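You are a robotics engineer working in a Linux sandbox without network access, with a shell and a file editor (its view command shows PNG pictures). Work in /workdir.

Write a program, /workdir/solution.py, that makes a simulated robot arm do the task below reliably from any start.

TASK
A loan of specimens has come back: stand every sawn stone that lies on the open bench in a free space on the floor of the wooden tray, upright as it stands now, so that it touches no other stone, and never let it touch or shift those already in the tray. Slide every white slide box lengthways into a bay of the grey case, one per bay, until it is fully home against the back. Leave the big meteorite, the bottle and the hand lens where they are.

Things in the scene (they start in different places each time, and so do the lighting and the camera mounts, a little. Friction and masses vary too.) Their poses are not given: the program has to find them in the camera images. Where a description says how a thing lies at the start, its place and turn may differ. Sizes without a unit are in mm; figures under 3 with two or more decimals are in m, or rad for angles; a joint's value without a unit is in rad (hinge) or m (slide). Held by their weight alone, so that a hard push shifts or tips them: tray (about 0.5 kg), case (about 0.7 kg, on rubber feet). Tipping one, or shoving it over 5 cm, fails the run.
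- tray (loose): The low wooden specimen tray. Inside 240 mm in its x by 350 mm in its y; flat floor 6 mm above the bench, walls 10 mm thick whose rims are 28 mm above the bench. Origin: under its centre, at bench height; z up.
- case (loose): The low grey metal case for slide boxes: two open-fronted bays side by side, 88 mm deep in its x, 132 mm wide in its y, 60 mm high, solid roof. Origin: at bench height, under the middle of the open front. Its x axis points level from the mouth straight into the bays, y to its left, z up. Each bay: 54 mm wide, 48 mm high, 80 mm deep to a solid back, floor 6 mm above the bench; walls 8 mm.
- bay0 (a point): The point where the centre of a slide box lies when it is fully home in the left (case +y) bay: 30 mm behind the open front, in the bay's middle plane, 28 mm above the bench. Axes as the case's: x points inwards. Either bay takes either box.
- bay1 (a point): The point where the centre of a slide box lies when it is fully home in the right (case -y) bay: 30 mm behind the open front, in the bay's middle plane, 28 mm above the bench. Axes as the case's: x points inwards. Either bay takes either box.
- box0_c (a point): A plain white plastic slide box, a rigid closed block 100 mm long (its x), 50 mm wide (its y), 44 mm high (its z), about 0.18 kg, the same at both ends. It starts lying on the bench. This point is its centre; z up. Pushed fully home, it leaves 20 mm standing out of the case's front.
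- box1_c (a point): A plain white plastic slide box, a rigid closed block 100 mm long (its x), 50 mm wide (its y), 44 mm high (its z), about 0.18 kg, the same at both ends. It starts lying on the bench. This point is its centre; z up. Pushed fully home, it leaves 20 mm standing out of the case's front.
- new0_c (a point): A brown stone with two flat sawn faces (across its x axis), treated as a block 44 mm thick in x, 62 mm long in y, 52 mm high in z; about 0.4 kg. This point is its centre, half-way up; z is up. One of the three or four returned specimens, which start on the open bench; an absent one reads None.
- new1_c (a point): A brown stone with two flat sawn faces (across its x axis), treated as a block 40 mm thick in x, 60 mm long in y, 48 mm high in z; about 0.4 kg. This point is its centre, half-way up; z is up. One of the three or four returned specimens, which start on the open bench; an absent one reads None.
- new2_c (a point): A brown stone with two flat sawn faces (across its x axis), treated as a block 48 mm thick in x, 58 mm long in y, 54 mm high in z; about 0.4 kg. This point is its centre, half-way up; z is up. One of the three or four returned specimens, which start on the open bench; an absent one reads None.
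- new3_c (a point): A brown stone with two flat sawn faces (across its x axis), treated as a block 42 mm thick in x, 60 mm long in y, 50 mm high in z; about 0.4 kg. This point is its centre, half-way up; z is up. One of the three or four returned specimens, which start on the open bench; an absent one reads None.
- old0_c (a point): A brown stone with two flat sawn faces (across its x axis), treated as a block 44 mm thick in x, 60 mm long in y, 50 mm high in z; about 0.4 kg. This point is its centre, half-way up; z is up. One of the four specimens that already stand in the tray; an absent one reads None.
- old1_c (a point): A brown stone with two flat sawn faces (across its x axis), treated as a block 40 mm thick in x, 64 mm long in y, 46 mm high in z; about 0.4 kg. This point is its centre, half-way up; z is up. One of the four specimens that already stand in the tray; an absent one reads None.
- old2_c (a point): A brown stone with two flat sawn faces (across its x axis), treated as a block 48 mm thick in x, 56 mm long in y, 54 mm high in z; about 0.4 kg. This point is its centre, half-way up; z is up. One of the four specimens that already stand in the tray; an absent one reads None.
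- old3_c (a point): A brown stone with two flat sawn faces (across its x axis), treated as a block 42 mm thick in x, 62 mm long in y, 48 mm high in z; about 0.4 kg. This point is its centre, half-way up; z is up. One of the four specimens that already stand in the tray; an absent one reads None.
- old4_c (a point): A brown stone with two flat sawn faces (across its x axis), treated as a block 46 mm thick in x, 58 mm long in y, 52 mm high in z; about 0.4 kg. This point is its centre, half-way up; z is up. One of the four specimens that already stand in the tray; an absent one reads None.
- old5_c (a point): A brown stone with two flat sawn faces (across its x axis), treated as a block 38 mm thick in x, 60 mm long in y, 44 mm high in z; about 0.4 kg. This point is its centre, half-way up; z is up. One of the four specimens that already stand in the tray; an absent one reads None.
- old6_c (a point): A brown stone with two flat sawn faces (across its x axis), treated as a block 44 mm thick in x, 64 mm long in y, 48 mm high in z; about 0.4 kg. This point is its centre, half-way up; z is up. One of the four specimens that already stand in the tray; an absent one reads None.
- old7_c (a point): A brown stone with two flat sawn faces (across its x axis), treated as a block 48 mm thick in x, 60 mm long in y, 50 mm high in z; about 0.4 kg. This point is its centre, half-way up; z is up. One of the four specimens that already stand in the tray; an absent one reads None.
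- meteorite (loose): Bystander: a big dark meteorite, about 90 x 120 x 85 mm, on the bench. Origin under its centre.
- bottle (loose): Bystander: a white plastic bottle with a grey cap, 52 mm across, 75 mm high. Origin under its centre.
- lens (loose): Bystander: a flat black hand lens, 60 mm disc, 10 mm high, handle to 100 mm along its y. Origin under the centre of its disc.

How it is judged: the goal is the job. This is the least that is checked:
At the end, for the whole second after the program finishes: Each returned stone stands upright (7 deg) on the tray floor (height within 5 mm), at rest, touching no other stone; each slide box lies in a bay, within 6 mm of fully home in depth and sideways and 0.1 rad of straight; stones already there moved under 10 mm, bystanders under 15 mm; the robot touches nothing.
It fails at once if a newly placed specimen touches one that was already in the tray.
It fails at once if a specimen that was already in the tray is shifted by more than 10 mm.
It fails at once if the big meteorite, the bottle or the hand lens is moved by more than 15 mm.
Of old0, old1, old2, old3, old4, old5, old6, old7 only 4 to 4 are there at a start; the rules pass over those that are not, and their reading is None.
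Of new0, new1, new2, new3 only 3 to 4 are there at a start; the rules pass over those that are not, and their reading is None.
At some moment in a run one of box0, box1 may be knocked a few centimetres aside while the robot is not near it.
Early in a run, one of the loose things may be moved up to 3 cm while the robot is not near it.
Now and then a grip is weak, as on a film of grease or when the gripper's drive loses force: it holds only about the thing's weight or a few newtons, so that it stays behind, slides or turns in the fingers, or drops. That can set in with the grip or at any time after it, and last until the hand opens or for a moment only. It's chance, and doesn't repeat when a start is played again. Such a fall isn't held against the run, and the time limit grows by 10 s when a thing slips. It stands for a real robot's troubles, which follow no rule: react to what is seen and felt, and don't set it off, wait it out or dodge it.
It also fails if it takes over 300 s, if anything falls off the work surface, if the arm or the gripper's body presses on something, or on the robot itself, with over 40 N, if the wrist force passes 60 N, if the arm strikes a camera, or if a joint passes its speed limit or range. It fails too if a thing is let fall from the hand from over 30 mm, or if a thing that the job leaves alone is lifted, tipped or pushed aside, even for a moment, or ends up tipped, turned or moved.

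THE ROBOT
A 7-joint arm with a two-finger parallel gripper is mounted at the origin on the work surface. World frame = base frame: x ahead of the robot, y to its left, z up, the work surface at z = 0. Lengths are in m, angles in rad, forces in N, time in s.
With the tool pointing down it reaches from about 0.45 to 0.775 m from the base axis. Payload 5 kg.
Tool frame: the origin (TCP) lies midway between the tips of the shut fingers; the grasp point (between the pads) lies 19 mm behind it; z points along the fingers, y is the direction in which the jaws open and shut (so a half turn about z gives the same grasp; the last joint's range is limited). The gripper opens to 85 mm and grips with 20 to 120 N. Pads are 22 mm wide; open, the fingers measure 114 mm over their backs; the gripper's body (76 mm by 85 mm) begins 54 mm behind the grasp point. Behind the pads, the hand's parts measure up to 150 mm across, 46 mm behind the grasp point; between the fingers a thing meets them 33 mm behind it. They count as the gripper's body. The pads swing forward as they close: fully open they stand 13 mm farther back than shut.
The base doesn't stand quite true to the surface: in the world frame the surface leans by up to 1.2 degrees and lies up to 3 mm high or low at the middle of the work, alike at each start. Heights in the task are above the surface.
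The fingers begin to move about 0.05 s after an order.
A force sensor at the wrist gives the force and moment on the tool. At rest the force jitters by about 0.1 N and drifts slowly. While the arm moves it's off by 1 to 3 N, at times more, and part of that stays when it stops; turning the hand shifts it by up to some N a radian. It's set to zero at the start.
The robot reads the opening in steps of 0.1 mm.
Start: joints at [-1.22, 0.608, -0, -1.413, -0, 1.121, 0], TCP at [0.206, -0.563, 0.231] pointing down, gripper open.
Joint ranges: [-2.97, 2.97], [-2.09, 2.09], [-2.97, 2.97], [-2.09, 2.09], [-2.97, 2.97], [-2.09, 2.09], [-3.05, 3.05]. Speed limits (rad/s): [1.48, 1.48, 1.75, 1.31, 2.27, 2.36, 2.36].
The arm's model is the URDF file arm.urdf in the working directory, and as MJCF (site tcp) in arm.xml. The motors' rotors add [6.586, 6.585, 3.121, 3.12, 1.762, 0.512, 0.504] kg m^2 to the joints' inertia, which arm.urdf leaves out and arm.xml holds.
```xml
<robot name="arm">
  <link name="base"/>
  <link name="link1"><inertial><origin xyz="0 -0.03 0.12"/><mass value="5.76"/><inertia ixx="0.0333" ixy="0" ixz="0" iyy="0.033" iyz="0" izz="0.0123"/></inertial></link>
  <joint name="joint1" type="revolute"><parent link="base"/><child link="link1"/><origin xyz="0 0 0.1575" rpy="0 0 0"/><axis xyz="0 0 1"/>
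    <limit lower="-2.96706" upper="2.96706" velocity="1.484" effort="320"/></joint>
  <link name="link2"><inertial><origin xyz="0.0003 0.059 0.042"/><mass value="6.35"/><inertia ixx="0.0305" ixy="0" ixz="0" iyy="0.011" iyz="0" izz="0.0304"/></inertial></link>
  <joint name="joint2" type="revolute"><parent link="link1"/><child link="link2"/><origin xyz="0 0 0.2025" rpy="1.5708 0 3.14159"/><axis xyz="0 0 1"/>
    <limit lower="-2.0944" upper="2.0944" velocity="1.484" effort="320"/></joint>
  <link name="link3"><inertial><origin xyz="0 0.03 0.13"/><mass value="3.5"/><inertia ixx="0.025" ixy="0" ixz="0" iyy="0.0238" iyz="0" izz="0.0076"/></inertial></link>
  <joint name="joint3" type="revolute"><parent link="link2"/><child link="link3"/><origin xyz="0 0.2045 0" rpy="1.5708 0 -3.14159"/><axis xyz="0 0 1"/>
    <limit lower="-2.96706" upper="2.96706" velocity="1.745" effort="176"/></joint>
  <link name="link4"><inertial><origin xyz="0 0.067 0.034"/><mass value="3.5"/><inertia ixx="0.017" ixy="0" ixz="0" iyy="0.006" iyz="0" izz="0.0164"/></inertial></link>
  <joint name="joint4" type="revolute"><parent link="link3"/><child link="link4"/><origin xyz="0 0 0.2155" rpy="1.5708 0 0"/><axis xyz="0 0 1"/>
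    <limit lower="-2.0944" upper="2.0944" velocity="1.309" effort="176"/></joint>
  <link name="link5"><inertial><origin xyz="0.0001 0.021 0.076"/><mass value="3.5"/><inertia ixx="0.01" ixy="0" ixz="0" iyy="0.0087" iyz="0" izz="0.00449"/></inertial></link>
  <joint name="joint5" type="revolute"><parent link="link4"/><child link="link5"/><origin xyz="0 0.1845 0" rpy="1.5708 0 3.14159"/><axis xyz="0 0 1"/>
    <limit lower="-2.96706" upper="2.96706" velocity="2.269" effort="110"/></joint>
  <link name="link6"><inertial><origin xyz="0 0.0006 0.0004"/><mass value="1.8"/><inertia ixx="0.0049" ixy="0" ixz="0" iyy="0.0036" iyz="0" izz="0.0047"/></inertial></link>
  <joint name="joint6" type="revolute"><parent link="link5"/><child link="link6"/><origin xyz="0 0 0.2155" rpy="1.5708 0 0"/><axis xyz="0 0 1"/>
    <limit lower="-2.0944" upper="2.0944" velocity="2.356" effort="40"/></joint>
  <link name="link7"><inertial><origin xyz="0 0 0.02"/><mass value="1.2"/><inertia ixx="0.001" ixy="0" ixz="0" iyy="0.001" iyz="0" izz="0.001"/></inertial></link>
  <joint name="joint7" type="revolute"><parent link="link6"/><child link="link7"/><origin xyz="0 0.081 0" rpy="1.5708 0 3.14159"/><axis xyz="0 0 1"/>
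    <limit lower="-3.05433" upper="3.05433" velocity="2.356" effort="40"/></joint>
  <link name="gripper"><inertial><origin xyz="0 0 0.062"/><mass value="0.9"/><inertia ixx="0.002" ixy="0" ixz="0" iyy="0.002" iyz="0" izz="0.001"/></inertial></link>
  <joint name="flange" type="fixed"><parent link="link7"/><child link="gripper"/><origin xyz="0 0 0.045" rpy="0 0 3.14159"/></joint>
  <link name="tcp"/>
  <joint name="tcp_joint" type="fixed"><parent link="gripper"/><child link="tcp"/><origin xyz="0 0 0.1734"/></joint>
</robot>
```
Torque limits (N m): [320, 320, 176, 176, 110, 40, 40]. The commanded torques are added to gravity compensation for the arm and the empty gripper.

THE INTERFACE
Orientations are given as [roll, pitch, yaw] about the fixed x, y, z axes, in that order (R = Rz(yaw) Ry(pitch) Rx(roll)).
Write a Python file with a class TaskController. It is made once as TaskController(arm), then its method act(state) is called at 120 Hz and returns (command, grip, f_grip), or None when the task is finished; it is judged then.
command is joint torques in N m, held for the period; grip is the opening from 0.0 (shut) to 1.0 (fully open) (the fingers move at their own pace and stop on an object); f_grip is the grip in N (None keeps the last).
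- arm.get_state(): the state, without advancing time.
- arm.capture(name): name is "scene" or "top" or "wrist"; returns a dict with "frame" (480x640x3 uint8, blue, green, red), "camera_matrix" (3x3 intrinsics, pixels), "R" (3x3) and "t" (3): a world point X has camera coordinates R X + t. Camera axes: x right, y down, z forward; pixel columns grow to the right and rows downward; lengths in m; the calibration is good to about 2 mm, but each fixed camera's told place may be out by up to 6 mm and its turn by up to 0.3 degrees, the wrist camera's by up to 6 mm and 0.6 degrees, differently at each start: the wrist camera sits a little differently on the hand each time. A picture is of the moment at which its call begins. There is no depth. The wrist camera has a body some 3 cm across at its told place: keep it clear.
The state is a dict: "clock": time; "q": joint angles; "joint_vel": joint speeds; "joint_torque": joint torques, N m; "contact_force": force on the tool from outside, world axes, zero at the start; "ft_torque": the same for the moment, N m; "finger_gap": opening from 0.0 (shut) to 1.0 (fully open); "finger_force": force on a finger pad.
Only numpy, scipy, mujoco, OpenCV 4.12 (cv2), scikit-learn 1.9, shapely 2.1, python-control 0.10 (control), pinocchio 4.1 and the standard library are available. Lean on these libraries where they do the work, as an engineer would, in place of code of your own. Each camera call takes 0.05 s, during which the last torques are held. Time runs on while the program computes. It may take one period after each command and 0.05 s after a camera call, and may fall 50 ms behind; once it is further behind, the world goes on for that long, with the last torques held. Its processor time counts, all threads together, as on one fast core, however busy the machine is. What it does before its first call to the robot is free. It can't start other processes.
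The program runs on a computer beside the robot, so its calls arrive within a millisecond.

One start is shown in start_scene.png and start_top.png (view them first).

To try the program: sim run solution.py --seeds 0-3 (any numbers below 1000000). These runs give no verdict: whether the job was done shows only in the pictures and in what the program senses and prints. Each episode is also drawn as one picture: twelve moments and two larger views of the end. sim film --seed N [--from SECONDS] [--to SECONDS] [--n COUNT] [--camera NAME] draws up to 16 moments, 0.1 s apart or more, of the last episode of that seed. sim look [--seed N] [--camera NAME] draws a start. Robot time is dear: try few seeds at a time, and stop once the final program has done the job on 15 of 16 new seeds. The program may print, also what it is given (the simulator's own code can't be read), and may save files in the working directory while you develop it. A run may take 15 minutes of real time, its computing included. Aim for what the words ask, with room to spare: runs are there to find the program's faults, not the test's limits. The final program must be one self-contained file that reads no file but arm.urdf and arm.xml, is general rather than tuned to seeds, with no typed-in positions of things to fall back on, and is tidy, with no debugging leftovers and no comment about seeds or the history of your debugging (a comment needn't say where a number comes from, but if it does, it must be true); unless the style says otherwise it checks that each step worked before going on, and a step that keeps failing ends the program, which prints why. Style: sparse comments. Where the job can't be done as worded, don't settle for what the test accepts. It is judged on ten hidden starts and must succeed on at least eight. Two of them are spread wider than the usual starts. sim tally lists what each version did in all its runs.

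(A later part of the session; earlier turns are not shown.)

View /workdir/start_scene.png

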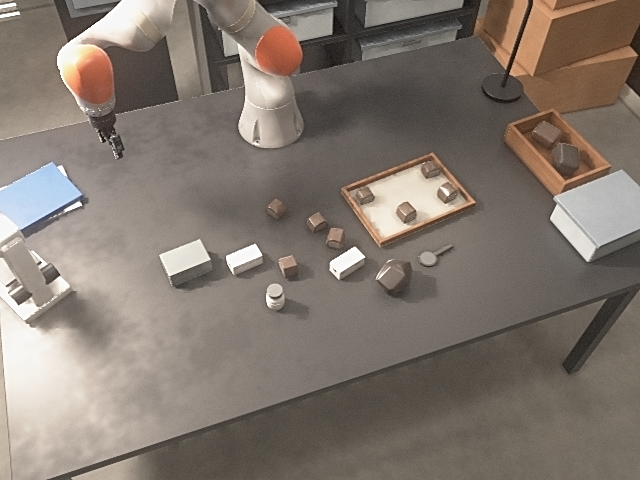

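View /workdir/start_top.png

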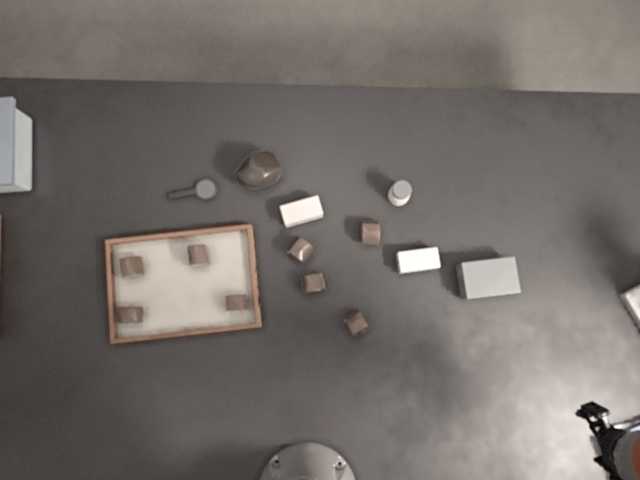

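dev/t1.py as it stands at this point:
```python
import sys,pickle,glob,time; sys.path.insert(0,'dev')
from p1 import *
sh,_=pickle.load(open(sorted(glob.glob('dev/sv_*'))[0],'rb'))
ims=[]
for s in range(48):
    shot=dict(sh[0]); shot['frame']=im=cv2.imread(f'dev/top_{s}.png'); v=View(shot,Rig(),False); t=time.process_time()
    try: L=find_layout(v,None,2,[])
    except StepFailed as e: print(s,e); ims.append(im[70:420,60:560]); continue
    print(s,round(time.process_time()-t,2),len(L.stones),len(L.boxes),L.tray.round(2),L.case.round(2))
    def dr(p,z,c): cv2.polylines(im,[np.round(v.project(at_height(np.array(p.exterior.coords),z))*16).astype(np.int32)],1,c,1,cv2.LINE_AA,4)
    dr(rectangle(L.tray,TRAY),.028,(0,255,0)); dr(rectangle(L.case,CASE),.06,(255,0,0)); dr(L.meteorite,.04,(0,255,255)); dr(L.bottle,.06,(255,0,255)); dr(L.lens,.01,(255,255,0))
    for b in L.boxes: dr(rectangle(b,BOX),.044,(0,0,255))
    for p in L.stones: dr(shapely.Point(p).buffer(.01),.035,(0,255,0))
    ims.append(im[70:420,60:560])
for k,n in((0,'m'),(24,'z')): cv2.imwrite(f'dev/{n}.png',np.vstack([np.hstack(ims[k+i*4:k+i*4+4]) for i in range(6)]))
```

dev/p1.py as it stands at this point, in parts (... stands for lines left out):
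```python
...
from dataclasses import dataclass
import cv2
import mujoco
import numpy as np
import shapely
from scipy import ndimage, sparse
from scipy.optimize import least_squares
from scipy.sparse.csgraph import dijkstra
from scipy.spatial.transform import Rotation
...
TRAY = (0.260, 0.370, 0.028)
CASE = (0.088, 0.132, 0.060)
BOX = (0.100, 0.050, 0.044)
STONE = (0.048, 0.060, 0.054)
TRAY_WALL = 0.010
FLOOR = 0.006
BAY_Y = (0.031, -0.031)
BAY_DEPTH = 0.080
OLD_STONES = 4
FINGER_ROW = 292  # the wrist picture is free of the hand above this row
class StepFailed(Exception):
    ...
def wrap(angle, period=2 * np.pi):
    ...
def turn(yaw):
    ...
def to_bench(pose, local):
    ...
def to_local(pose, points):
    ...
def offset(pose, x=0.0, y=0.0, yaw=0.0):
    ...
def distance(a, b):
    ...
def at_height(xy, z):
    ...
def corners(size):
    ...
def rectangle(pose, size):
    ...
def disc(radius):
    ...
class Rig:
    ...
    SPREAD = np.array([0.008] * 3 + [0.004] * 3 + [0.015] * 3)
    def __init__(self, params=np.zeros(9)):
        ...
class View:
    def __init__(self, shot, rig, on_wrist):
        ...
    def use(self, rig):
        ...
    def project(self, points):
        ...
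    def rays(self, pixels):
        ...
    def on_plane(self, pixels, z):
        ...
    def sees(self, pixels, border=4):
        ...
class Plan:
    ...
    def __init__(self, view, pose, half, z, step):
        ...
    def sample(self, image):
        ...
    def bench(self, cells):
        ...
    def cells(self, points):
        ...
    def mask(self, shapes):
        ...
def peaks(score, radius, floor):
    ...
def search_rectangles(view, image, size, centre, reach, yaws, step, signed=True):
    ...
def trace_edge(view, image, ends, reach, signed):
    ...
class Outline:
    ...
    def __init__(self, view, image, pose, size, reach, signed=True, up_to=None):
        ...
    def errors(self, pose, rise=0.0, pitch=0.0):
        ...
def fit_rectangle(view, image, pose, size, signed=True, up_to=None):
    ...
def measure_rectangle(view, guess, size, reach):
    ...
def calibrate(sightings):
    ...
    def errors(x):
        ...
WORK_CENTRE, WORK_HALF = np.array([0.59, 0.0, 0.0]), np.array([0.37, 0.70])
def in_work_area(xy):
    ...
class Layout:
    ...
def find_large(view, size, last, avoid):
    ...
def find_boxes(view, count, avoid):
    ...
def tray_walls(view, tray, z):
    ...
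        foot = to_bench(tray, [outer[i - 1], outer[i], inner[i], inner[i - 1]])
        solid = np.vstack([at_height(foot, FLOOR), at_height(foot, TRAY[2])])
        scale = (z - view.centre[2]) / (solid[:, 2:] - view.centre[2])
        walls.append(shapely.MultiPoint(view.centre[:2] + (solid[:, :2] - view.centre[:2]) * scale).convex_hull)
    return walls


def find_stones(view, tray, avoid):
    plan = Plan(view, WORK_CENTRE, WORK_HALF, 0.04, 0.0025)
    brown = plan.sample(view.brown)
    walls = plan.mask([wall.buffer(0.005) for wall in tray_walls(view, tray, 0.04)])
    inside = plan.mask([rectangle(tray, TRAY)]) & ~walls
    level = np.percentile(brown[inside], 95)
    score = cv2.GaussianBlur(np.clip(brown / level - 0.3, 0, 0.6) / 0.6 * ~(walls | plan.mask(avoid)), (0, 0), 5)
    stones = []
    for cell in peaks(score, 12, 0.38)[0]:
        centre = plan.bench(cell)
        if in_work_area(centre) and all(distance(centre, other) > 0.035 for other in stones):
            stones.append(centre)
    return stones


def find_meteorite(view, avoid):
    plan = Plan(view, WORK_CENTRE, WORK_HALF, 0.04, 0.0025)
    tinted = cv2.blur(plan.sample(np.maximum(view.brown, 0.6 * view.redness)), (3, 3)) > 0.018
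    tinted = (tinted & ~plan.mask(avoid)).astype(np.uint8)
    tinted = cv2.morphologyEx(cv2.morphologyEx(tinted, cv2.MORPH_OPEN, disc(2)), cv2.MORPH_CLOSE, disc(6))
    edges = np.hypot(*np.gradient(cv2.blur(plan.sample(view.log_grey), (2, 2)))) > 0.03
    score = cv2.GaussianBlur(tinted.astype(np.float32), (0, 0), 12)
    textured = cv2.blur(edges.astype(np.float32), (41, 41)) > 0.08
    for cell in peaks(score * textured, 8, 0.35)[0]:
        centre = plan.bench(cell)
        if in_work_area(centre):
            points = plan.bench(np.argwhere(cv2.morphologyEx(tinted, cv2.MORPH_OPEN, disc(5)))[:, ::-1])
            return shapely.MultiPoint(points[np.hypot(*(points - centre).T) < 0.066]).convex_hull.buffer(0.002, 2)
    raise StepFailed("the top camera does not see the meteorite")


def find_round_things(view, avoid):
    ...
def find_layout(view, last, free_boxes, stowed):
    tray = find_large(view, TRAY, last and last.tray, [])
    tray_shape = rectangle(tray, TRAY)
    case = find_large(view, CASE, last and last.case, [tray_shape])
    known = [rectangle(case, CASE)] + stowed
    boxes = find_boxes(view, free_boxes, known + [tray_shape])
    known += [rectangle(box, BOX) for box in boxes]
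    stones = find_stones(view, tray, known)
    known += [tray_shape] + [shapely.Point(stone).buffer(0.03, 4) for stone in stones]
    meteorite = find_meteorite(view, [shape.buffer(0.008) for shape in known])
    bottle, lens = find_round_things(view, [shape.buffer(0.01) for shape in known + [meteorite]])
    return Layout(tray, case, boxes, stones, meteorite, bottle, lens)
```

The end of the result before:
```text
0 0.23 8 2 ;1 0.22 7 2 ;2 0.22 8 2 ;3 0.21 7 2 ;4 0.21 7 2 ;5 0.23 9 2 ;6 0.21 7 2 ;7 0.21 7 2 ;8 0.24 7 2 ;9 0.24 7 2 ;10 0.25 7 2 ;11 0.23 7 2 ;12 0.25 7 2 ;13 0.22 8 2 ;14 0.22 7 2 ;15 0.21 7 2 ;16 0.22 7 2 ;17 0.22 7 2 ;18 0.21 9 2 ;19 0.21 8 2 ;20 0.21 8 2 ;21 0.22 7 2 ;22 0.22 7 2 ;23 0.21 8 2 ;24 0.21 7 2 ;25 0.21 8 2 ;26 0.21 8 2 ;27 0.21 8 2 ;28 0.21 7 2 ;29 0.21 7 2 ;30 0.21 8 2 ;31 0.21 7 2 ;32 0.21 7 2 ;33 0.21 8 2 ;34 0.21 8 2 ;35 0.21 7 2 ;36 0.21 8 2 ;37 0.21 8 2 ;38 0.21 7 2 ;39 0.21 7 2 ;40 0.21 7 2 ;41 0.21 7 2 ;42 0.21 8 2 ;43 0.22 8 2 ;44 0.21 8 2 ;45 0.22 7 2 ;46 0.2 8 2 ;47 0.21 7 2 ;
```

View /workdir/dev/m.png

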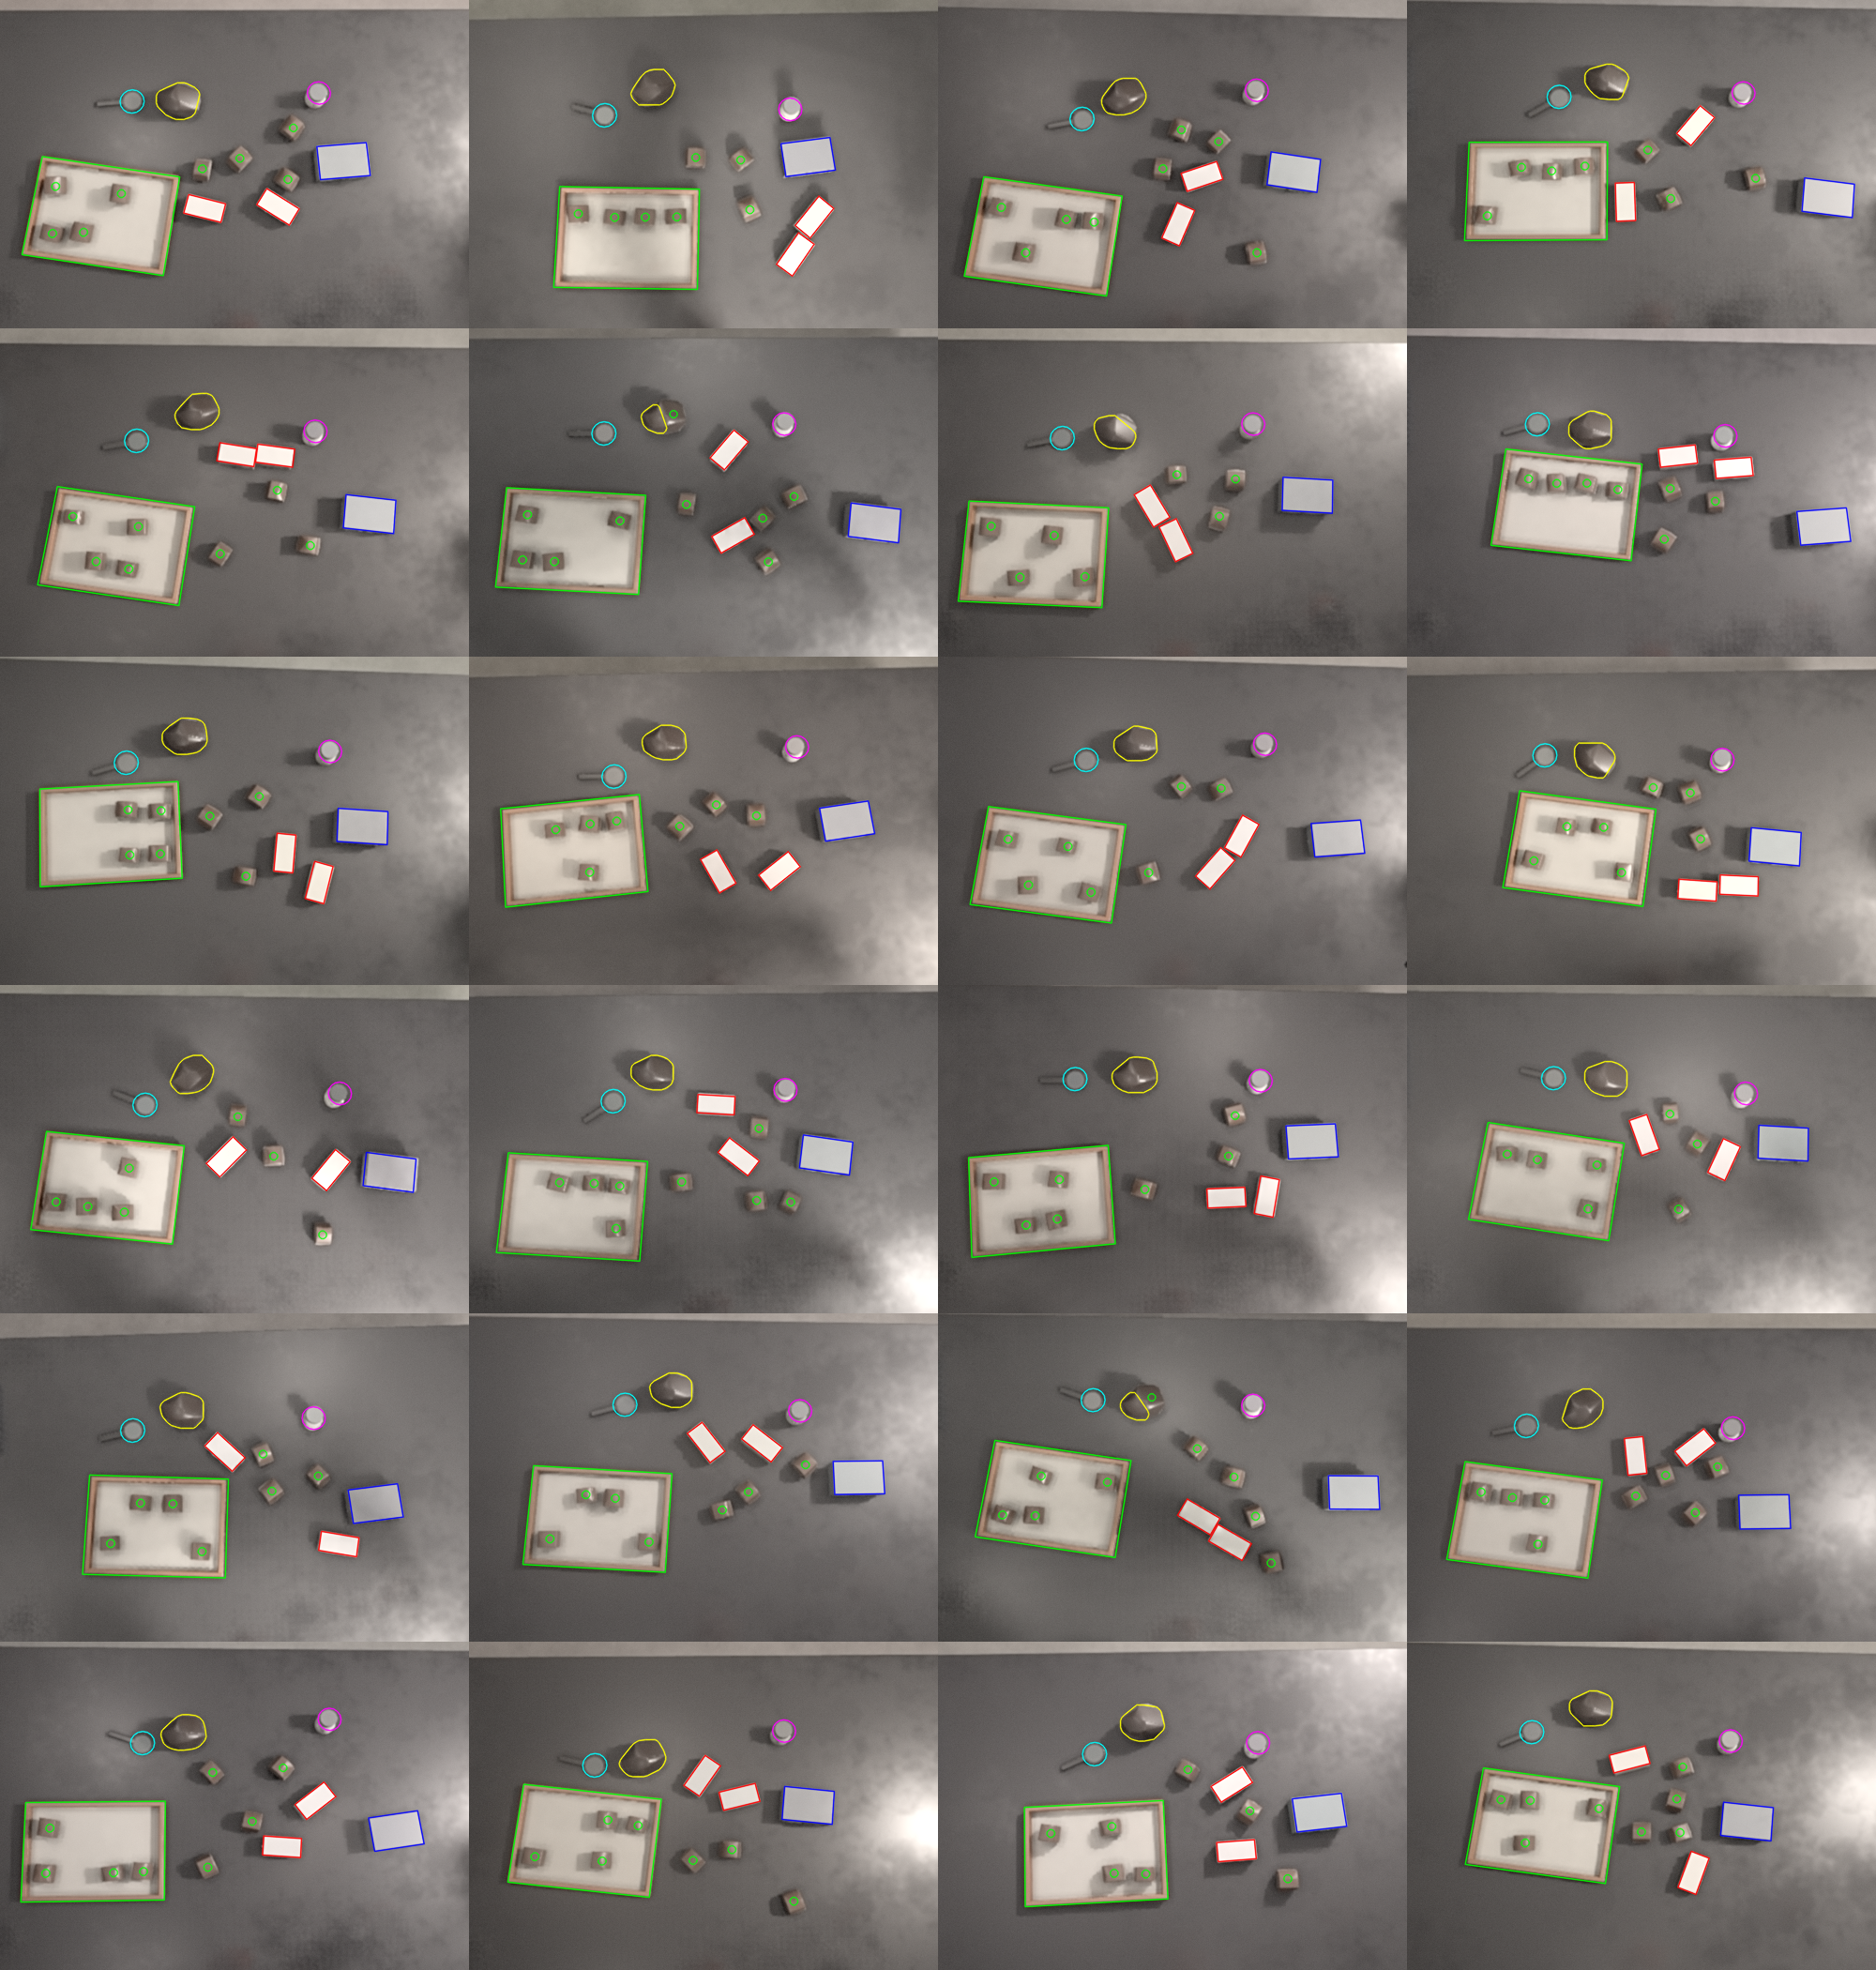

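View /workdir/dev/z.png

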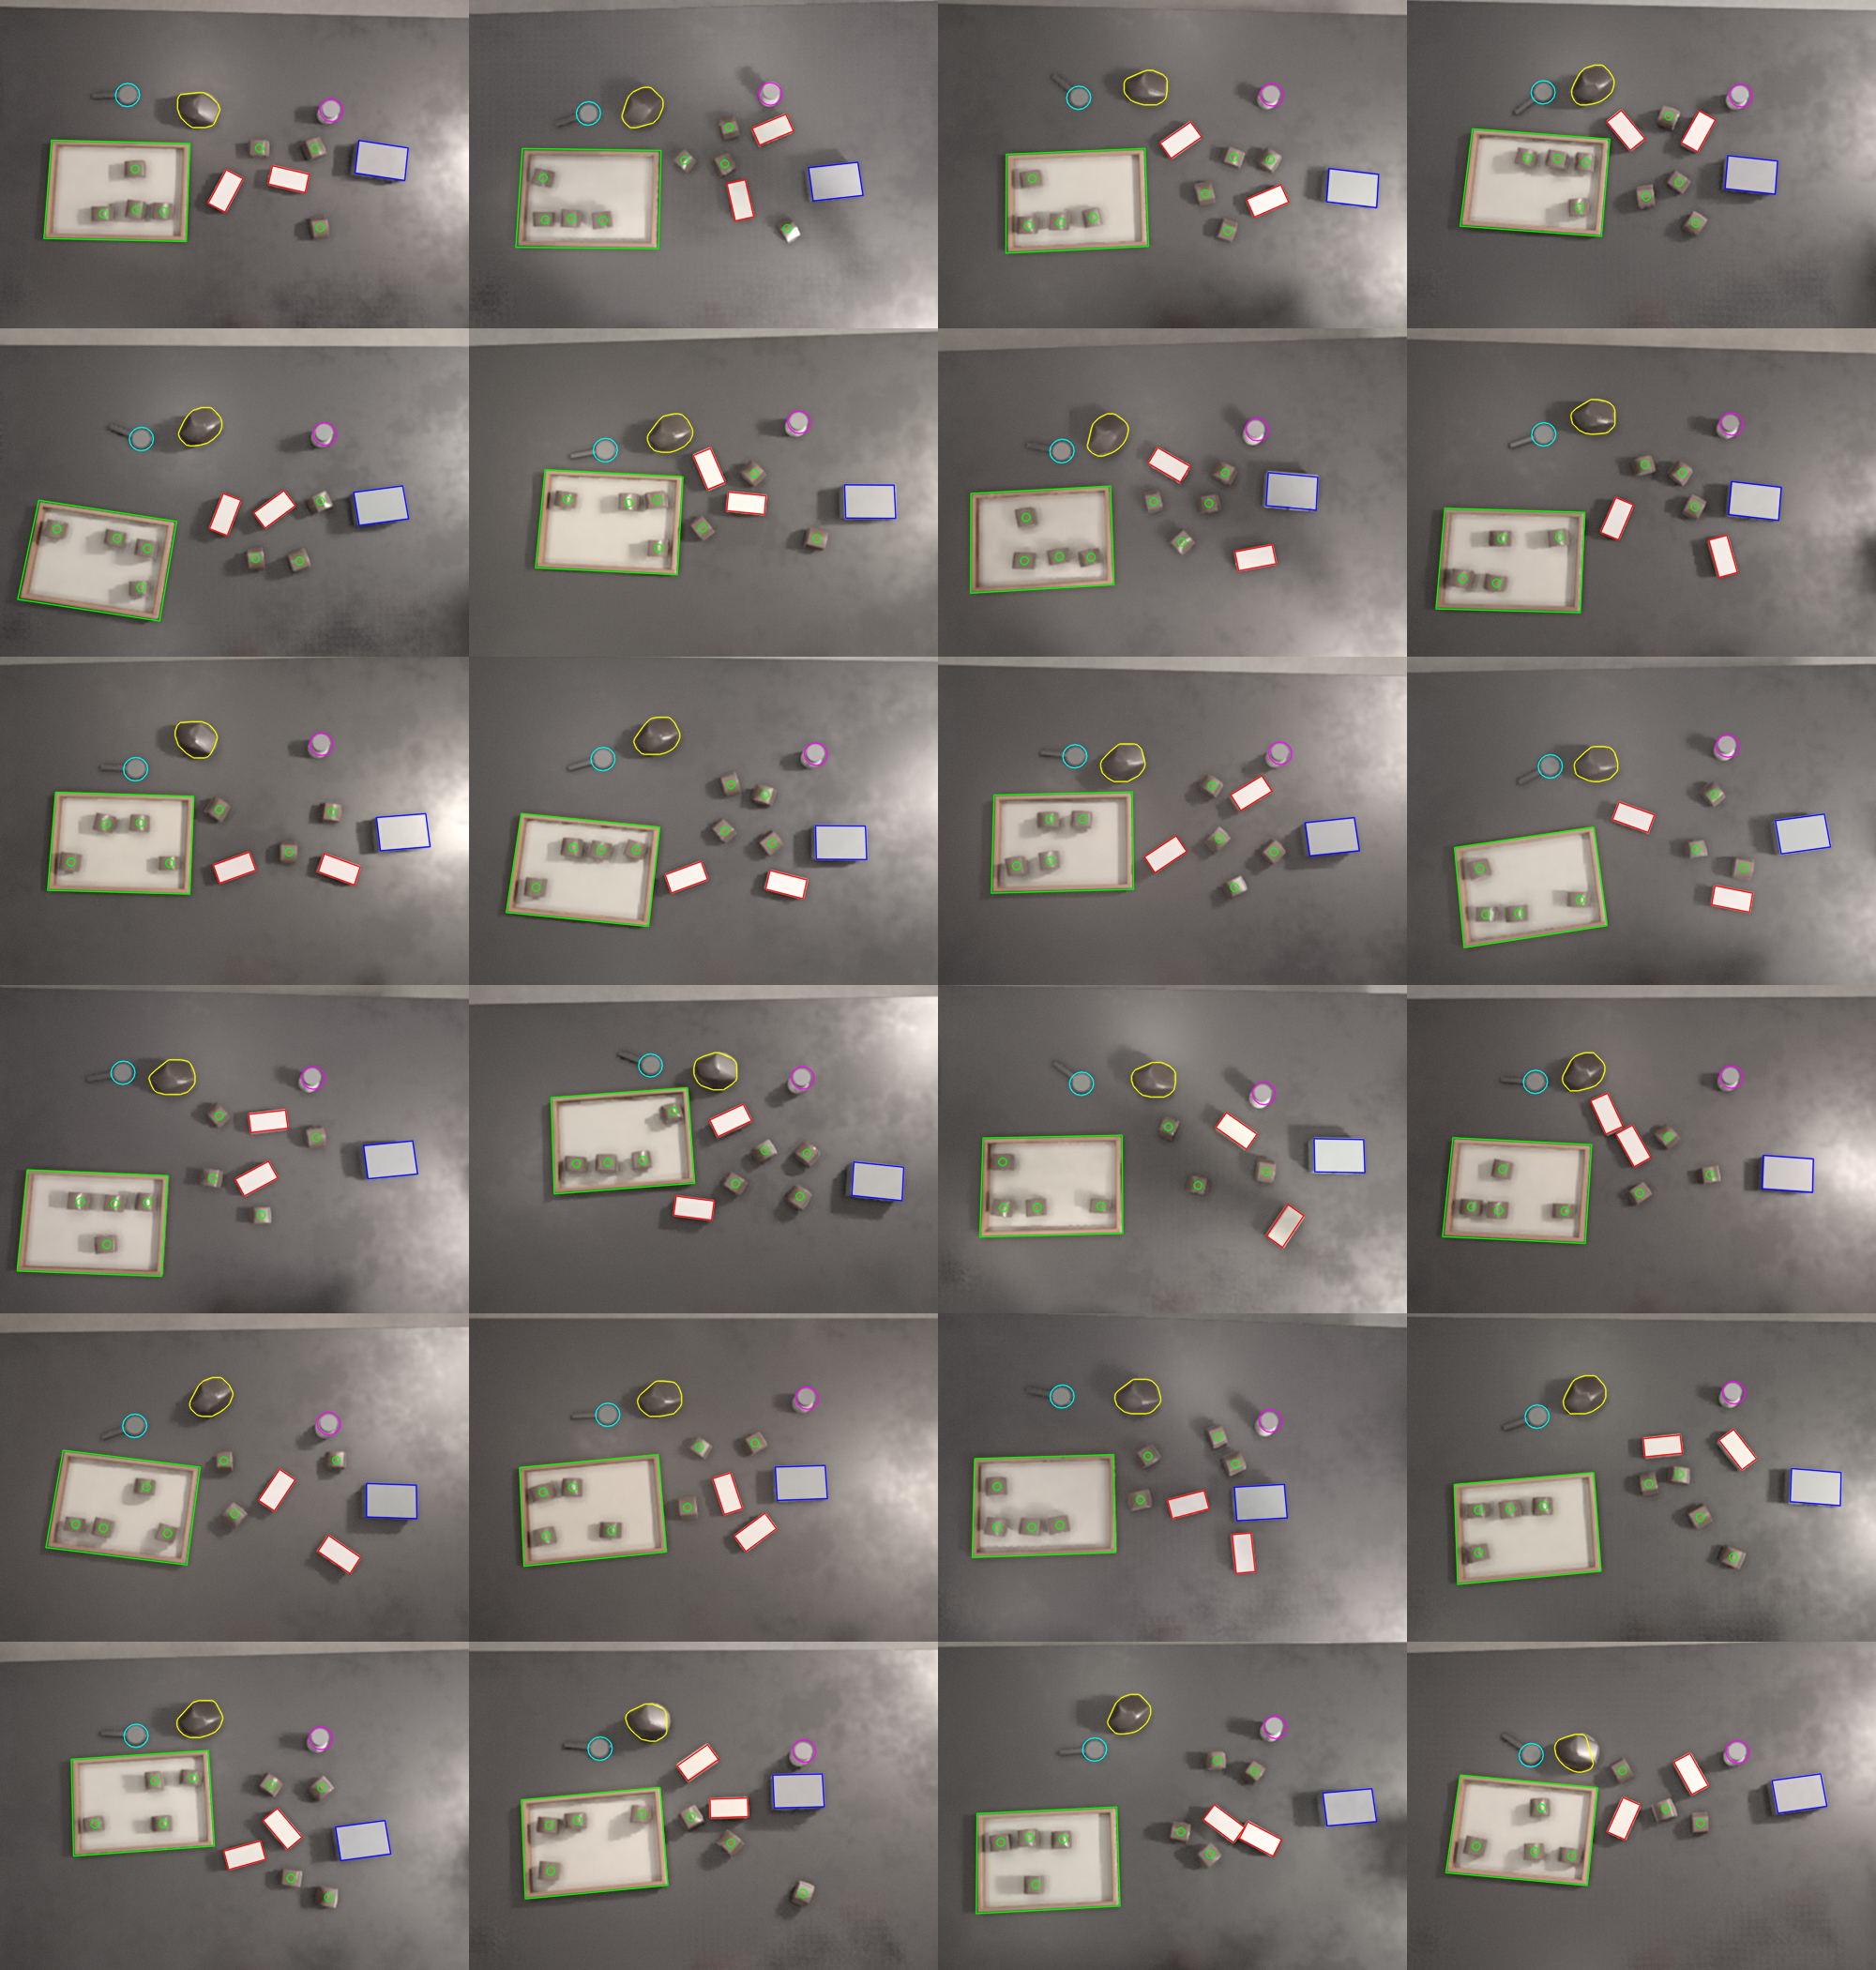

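```bash
cd /workdir; python - <<'E'
s=open('dev/p1.py').read()
s=s.replace("def find_stones(view, tray, avoid):","def find_stones(view, tray, avoid, floor):").replace("peaks(score, 12, 0.38)","peaks(score, 12, floor)")
s=s.replace("""    stones = find_stones(view, tray, known)
    known += [tray_shape] + [shapely.Point(stone).buffer(0.03, 4) for stone in stones]
    meteorite = find_meteorite(view, [shape.buffer(0.008) for shape in known])
    bottle, lens = find_round_things(view, [shape.buffer(0.01) for shape in known + [meteorite]])
""","""    plain = [shapely.Point(stone).buffer(0.03, 4) for stone in find_stones(view, tray, known, 0.68)]
    meteorite = find_meteorite(view, [shape.buffer(0.008) for shape in known + plain + [tray_shape]])
    stones = find_stones(view, tray, known + [meteorite], 0.36)
    known += [tray_shape, meteorite] + [shapely.Point(stone).buffer(0.03, 4) for stone in stones]
    bottle, lens = find_round_things(view, [shape.buffer(0.01) for shape in known])
""")
s=s.replace("""            points = plan.bench(np.argwhere(cv2.morphologyEx(tinted, cv2.MORPH_OPEN, disc(5)))[:, ::-1])
""","""            body = cv2.morphologyEx(tinted, cv2.MORPH_OPEN, disc(5))
            highlights = edges & (cv2.dilate(body, disc(7)) > 0) & ~plan.mask(avoid)
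            points = plan.bench(np.argwhere(body | highlights)[:, ::-1])
""")
open('dev/p1.py','w').write(s)
E
OMP_NUM_THREADS=1 python dev/t1.py | cut -d'[' -f1 | tr '\n' ';'
cat > dev/t2.py <<'E'
import sys,pickle,glob,time; sys.path.insert(0,'dev')
from p1 import *
np.set_printoptions(precision=4,suppress=True,linewidth=160)
for f in sorted(glob.glob('dev/sv_*')):
    sh,_=pickle.load(open(f,'rb')); top=View(sh[0],Rig(),False); L=find_layout(top,None,2,[])
    V=[View(s,Rig(),True) for s in sh[3:13]]; S=[]
    for g,size in [(L.case,CASE),(L.tray,TRAY)]+[(b,BOX) for b in L.boxes]:
        O=[]
        for i,v in enumerate(V):
            if not v.sees(v.project(at_height(g[:2],size[2])),30) or (size!=TRAY and distance(v.centre,g)>.2): continue
            try: p,o=measure_rectangle(v,g,size,.025)
            except StepFailed: print('fail',size,i); continue
            print(size,i,p,len(o.sides),np.abs(o.errors(p)).max().round(2)); O.append(o); pp=p
        if O: S.append((pp,O))
    t=time.process_time(); rig,P,rms=calibrate(S); print(rig.params,rms,time.process_time()-t); print(P-np.array([L.case,L.tray]+L.boxes)[:len(P)])
    for (p,O),q in zip(S,P):
        for o in O: print(o.size,o.errors(q).round(1))
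    pickle.dump(rig.params,open(f.replace('sv_','rig_'),'wb'))
E
OMP_NUM_THREADS=1 python dev/t2.py
```

```text
0 0.26 8 2 ;1 0.29 7 2 ;2 0.28 8 2 ;3 0.26 7 2 ;4 0.28 7 2 ;5 0.28 8 2 ;6 0.27 7 2 ;7 0.25 7 2 ;8 0.24 7 2 ;9 0.28 7 2 ;10 0.25 7 2 ;11 0.24 7 2 ;12 0.25 7 2 ;13 0.24 8 2 ;14 0.24 7 2 ;15 0.27 7 2 ;16 0.26 7 2 ;17 0.23 7 2 ;18 0.25 8 2 ;19 0.26 8 2 ;20 0.27 8 2 ;21 0.25 7 2 ;22 0.25 7 2 ;23 0.26 8 2 ;24 0.28 7 2 ;25 0.25 8 2 ;26 0.23 8 2 ;27 0.24 8 2 ;28 0.24 7 2 ;29 0.24 7 2 ;30 0.24 8 2 ;31 0.22 7 2 ;32 0.23 7 2 ;33 0.23 8 2 ;34 0.22 8 2 ;35 0.22 7 2 ;36 0.23 8 2 ;37 0.24 8 2 ;38 0.22 7 2 ;39 0.24 7 2 ;40 0.23 7 2 ;41 0.23 7 2 ;42 0.23 8 2 ;43 0.24 8 2 ;44 0.23 8 2 ;45 0.23 7 2 ;46 0.22 8 2 ;47 0.22 7 2 ;(0.088, 0.132, 0.06) 0 [ 0.5979 -0.292   0.0723] 4 2.16
(0.088, 0.132, 0.06) 9 [ 0.5979 -0.2944  0.0741] 3 3.22
(0.26, 0.37, 0.028) 3 [ 0.4618  0.3437 -0.14  ] 3 2.32
fail (0.26, 0.37, 0.028) 4
(0.1, 0.05, 0.044) 5 [0.4797 0.0676 1.3221] 4 0.5
(0.1, 0.05, 0.044) 6 [ 0.4854 -0.1198  1.0066] 4 3.06
(0.1, 0.05, 0.044) 7 [ 0.482  -0.1195  1.0123] 3 1.31
(0.1, 0.05, 0.044) 9 [ 0.4771 -0.1196  0.9983] 3 1.64
[-0.0075 -0.0089  0.002   0.0014  0.0018  0.0004 -0.0176 -0.0004  0.0008] 1.075228525624024 0.07493036799999997
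[[-0.0034 -0.0019 -0.0004]
 [-0.0025 -0.0007  0.0172]
 [-0.0031 -0.0016  0.0118]
 [-0.0047 -0.0051  0.014 ]]
(0.088, 0.132, 0.06) [0.8 0.8 0.3 0.2 0.4 0.2 1.2 0.5]
(0.088, 0.132, 0.06) [-0.3  0.   0.3 -0.  -0.5 -0.1]
(0.26, 0.37, 0.028) [ 0.  -0.   0.  -0.2 -0.2  0. ]
(0.1, 0.05, 0.044) [ 0.1  0.2 -0.   0.1  0.2  0.1 -0.1  0.1]
(0.1, 0.05, 0.044) [-0.   0.1  0.3  0.8 -0.3 -0.3  4.6  4.9]
(0.1, 0.05, 0.044) [-0.1 -1.5  1.   1.5  0.4  0.4]
(0.1, 0.05, 0.044) [-0.3 -0.1  0.1 -0.1 -0.3 -0.2]
(0.088, 0.132, 0.06) 0 [ 0.613  -0.2745  0.115 ] 4 1.62
(0.088, 0.132, 0.06) 1 [ 0.6139 -0.2786  0.1135] 4 2.69
(0.088, 0.132, 0.06) 9 [ 0.6135 -0.2767  0.1158] 3 3.19
[-0.0035 -0.0009 -0.0046 -0.      0.     -0.0002 -0.0174  0.0015  0.0026] 0.42619795699957996 0.01855280700000006
[[ 0.0049 -0.0066 -0.0007]]
(0.088, 0.132, 0.06) [ 0.3  0.2  0.2  0.2  0.2  0.2 -0.2 -0.2]
(0.088, 0.132, 0.06) [ 0.3  0.1  0.4 -0.1  0.1  0.2  0.2  0.3]
(0.088, 0.132, 0.06) [-1.3 -1.1  0.1  0.1 -0.3 -0.3]
```

```bash
cd /workdir; cat > dev/p2.py <<'E'


# ---------------------------------------------------------------- stones from the wrist camera

# Outline of a sawn face, as shares of half its length and of its height.
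PROFILE = np.array([[0.62, 0], [1, 0.3], [0.9, 0.72], [0.42, 1], [-0.42, 1], [-0.9, 0.72], [-1, 0.3], [-0.62, 0]])


def stone_contour(view, centre, floor, others, tray):
    """Pixels round the stone near centre, and which of them border on the open bench or floor."""
    z = floor + 0.027
    plan = Plan(view, (*centre[:2], 0), 0.075, z, 0.001)
    cells = np.stack(np.meshgrid(*(np.arange(2 * m + 1) for m in plan.middle)), axis=-1)
    points = plan.bench(cells)
    near = np.hypot(*(points - centre[:2]).transpose(2, 0, 1))
    slant = distance(view.centre, centre) / (view.centre[2] - z)
    usable = (near < 0.052 + 0.025 * slant) & view.sees(view.project(at_height(points, z)))
    usable &= ~plan.mask([wall.buffer(0.003) for wall in tray_walls(view, tray, z)])
    for other in others:
        usable &= np.hypot(*(points - other[:2]).transpose(2, 0, 1)) > near
    core = usable & (near < 0.018)
    if core.sum() < 300:
        return None
    brown, redness = plan.sample(view.brown), plan.sample(view.redness)
    if np.percentile(redness[core], 70) < 0.05:
        return None
    share = np.maximum(brown / np.percentile(brown[core], 60), 0.75 * redness / max(np.percentile(redness[core], 60), 0.12))
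    mask = cv2.morphologyEx(((share > 0.5) & usable).astype(np.uint8), cv2.MORPH_OPEN, disc(3))
    labels = cv2.connectedComponents(mask)[1]
    label = np.bincount(labels[core], minlength=2)[1:].argmax() + 1
    if (labels == label).sum() < 900:
        return None
    contour = max(cv2.findContours((labels == label).astype(np.uint8), cv2.RETR_EXTERNAL, cv2.CHAIN_APPROX_NONE)[0], key=len)[:, 0]
    clear = cv2.erode(usable.astype(np.uint8), disc(2))[contour[:, 1], contour[:, 0]] > 0
    return at_height(plan.bench(contour), z), clear


def tangent_planes(view, contour, clear):
    """Rows (n, d) of planes n . x = d through the camera that touch the stone, n pointing away from it."""
    angles = np.arange(32) * np.pi / 16
    outward = np.c_[np.cos(angles), np.sin(angles), 0 * angles]
    touch = (contour @ outward.T).argmax(axis=0)
    normals = np.cross(contour[touch] - view.centre, np.cross((0, 0, 1), outward))
    normals /= np.linalg.norm(normals, axis=1, keepdims=True)
    return np.c_[normals, normals @ view.centre][clear[touch]]


def fit_stone(planes, start, floor, lying=False):
    """Least-squares (x, y, yaw, thickness, length, height) of a stone standing, or lying on a sawn face."""
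    usual = np.array([0.044, 0.056, 0.049])

    def errors(p):
        x, y, z = np.meshgrid([-0.5, 0.5], PROFILE[:, 0] / 2, indexing="ij") + (np.tile(PROFILE[:, 1], (2, 1)),)
        x, y, z = x.ravel() * p[3], y.ravel() * p[4], z.ravel() * p[5]
        if lying:
            x, z = z - p[5] / 2, x + p[3] / 2
        vertices = at_height(to_bench(p[:3], np.c_[x, y]), z + floor)
        return np.r_[(planes[:, :3] @ vertices.T).max(axis=1) - planes[:, 3], 0.7 * (p[3:] - usual)] * 1000

    fit = least_squares(errors, np.r_[start, usual], x_scale=(1, 1, 30, 1, 1, 1), loss="soft_l1", f_scale=1.5, max_nfev=15)
    return fit.cost / len(planes), fit.x
E
cat > dev/t3.py <<'E'
import sys,pickle,glob,time
exec(open('dev/p1.py').read()+open('dev/p2.py').read())
np.set_printoptions(precision=4,suppress=True,linewidth=160); T=[]
for f in sorted(glob.glob('dev/sv_*')):
    rig=Rig(pickle.load(open(f.replace('sv_','rig_'),'rb')))
    sh,_=pickle.load(open(f,'rb')); top=View(sh[0],rig,False); L=find_layout(top,None,2,[])
    V=[View(s,rig,True) for s in sh[3:13]]
    for s in L.stones:
        if rectangle(L.tray,TRAY).contains(shapely.Point(s)): continue
        P=[];row=[]
        for v in V:
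            if distance(v.centre,s)>.8*v.centre[2]: continue
            c=stone_contour(v,s,0,[o for o in L.stones if o is not s],L.tray)
            if c is None: continue
            P.append(tangent_planes(v,*c)); im=v.shot['frame'].copy()
            for p,k in zip(v.project(c[0]),c[1]): im[int(round(p[1])),int(round(p[0]))]=(0,255,0) if k else (0,0,255)
            row.append(cv2.resize(cv2.getRectSubPix(im,(140,140),tuple(v.project(np.r_[s,.027]))),(210,210)))
        T.append(np.hstack((row+[row[0]*0]*9)[:9])); P=np.vstack(P); print(s,len(P))
        for r in sorted([fit_stone(P,np.r_[s,y],0) for y in np.arange(4)*np.pi/4],key=lambda r:r[0]): print('  ',round(r[0],2),r[1])
        print('   lying',min(fit_stone(P,np.r_[s,y],0,True)[0] for y in np.arange(4)*np.pi/2))
cv2.imwrite('dev/z.png',np.vstack(T))
E
OMP_NUM_THREADS=1 python dev/t3.py
```

View /workdir/dev/z.png

```text
[ 0.6175 -0.0225] 224
   1.01 [ 0.6121 -0.0218  0.8099  0.0398  0.0541  0.0525]
   1.01 [ 0.6121 -0.0218  0.8099  0.0398  0.0541  0.0525]
   1.42 [ 0.6125 -0.0218  2.3203  0.0474  0.046   0.0514]
   1.42 [ 0.6125 -0.0218  2.3216  0.0474  0.046   0.0514]
   lying 1.9796771967918443
[ 0.7   -0.165] 142
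   0.88 [ 0.6988 -0.1628  2.4669  0.0455  0.0524  0.0523]
   1.47 [ 0.6997 -0.1634  0.9204  0.0447  0.0558  0.0494]
   4.21 [ 0.6992 -0.162   1.6323  0.0396  0.0551  0.055 ]
   4.47 [ 0.6987 -0.1618  0.0243  0.0491  0.0465  0.0512]
   lying 2.0208372007978785
[ 0.56   -0.1475] 205
   1.16 [ 0.5573 -0.1473 -0.5605  0.0407  0.0536  0.0457]
   1.17 [ 0.5572 -0.1473  2.5318  0.0407  0.0536  0.0459]
   1.59 [ 0.5569 -0.1473  1.0304  0.0479  0.0457  0.042 ]
   1.59 [ 0.5569 -0.1473  1.0304  0.0479  0.0457  0.042 ]
   lying 2.007966391474786
[0.59 0.08] 175
   1.76 [0.5842 0.0786 1.4408 0.0382 0.0514 0.0462]
   1.76 [0.5842 0.0786 1.4408 0.0382 0.0514 0.0462]
   2.18 [ 0.5843  0.0784 -0.138   0.0466  0.0434  0.0479]
   2.18 [0.5843 0.0784 3.0036 0.0466 0.0434 0.0479]
   lying 2.300751397860486
[ 0.4725 -0.1125] 163
   2.19 [ 0.4842 -0.1161  1.9055  0.0377  0.0498  0.0538]
   2.24 [ 0.4843 -0.1163  1.9705  0.0372  0.0506  0.0544]
   2.41 [ 0.4873 -0.1158  0.3025  0.0362  0.0469  0.0594]
   2.54 [ 0.4871 -0.116   0.4066  0.0374  0.0469  0.0583]
   lying 2.920632958851616
[0.615 0.03 ] 203
   2.34 [ 0.6205  0.0253 -0.06    0.0451  0.0485  0.058 ]
   2.34 [0.6205 0.0253 3.0808 0.0451 0.0486 0.0579]
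   2.52 [0.6205 0.0251 1.5025 0.0434 0.0497 0.0567]
   2.52 [0.6205 0.0251 1.5025 0.0434 0.0497 0.0567]
   lying 2.764629624912194
[ 0.6075 -0.0925] 224
   1.33 [ 0.6154 -0.101   0.6298  0.0378  0.0527  0.0512]
   1.33 [ 0.6154 -0.101   0.6298  0.0378  0.0527  0.0512]
   1.83 [ 0.6155 -0.1012  2.1434  0.0451  0.0446  0.0511]
   1.83 [ 0.6155 -0.1012  2.1759  0.0451  0.0446  0.0512]
   lying 2.0688735784697863
```

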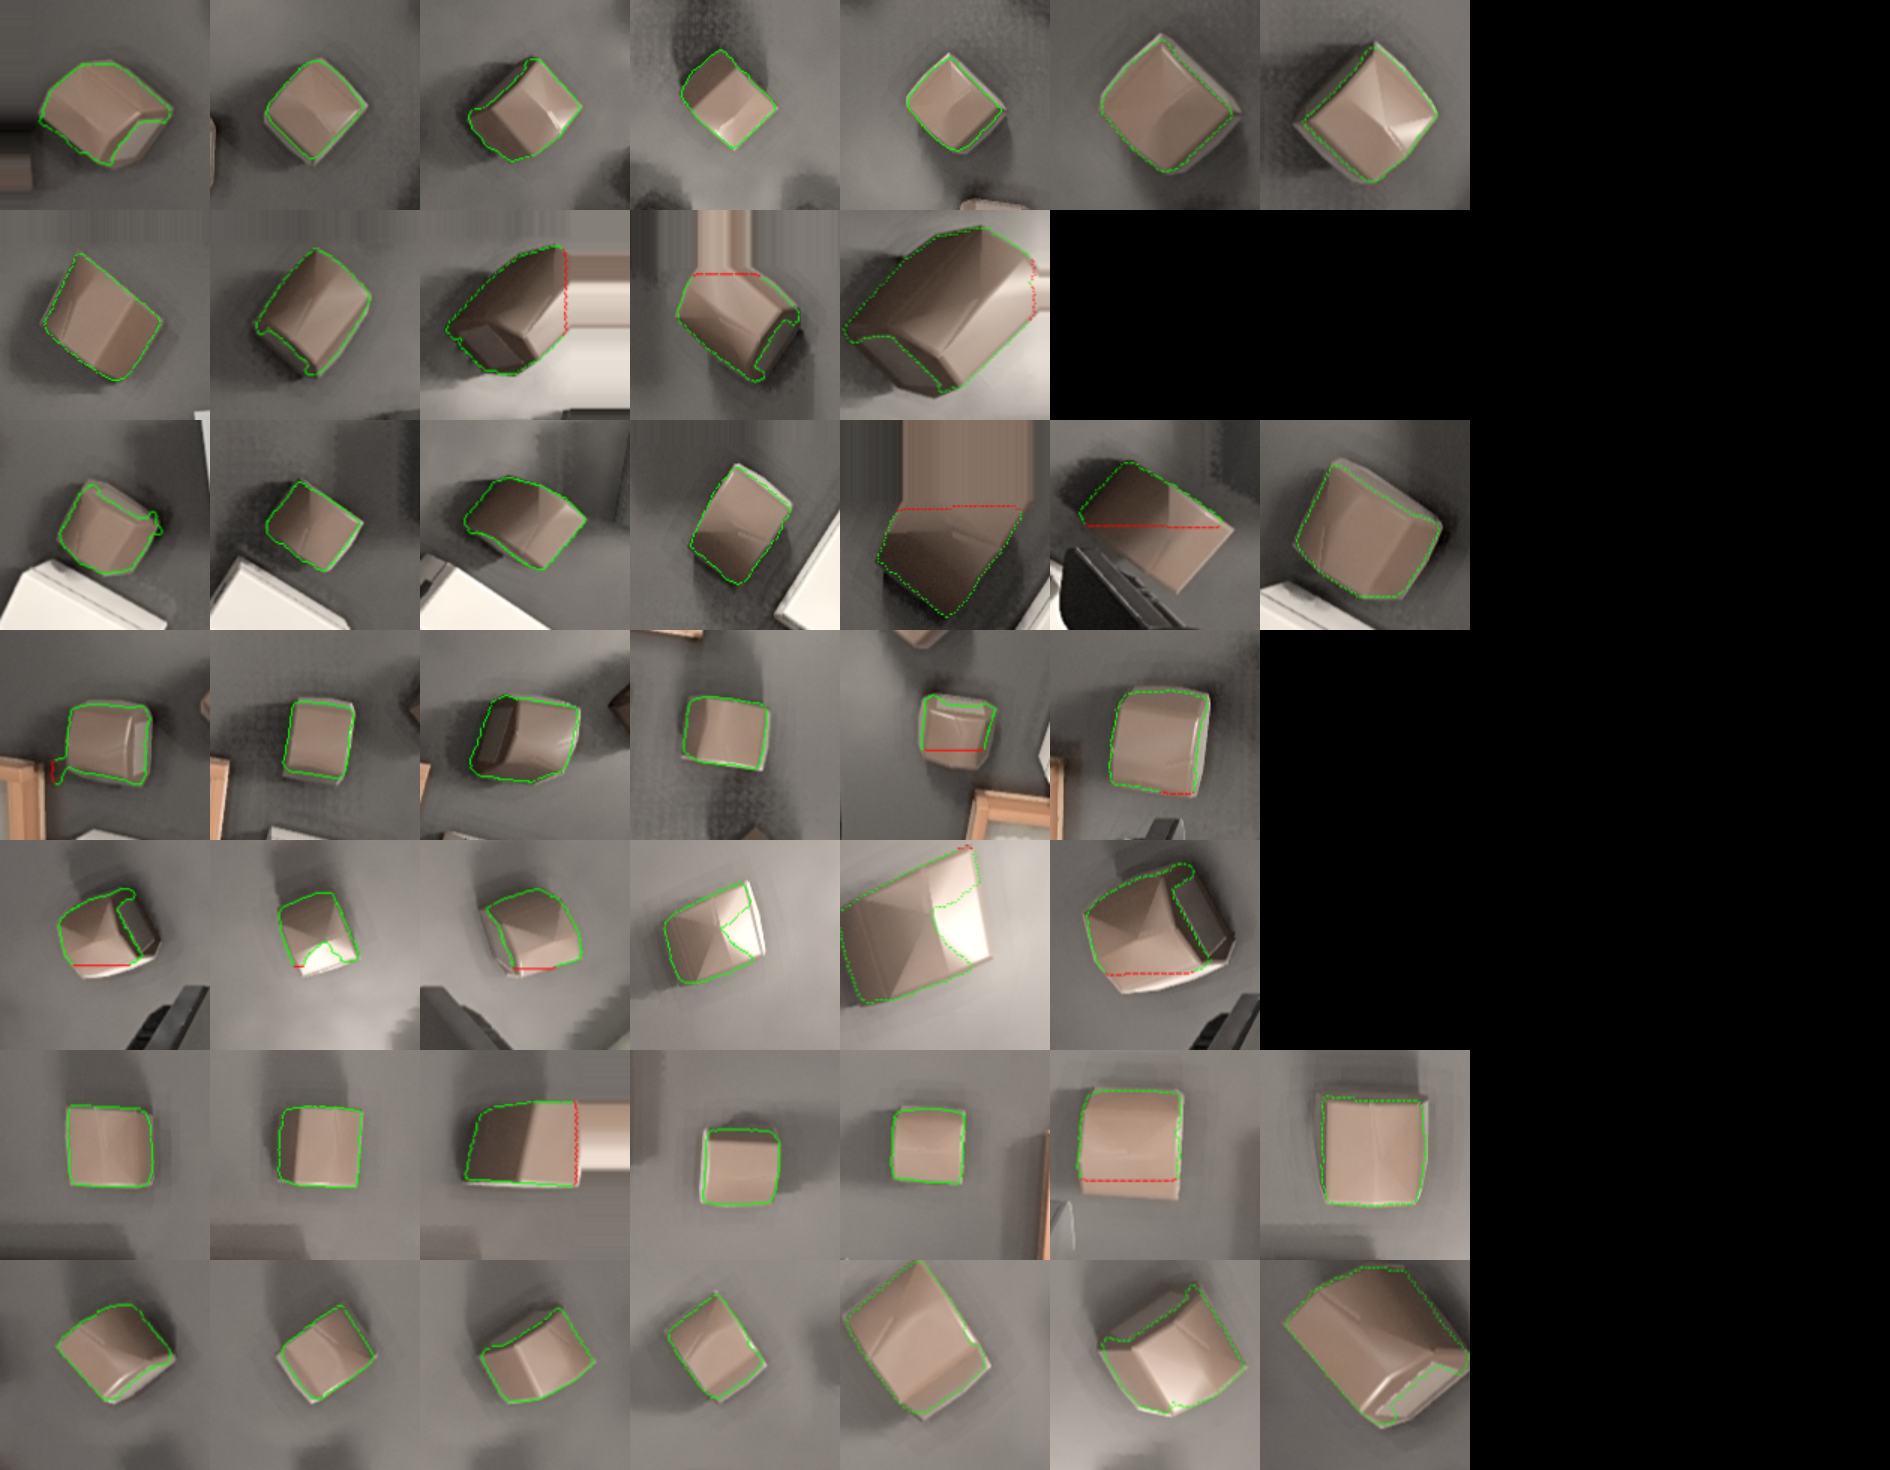

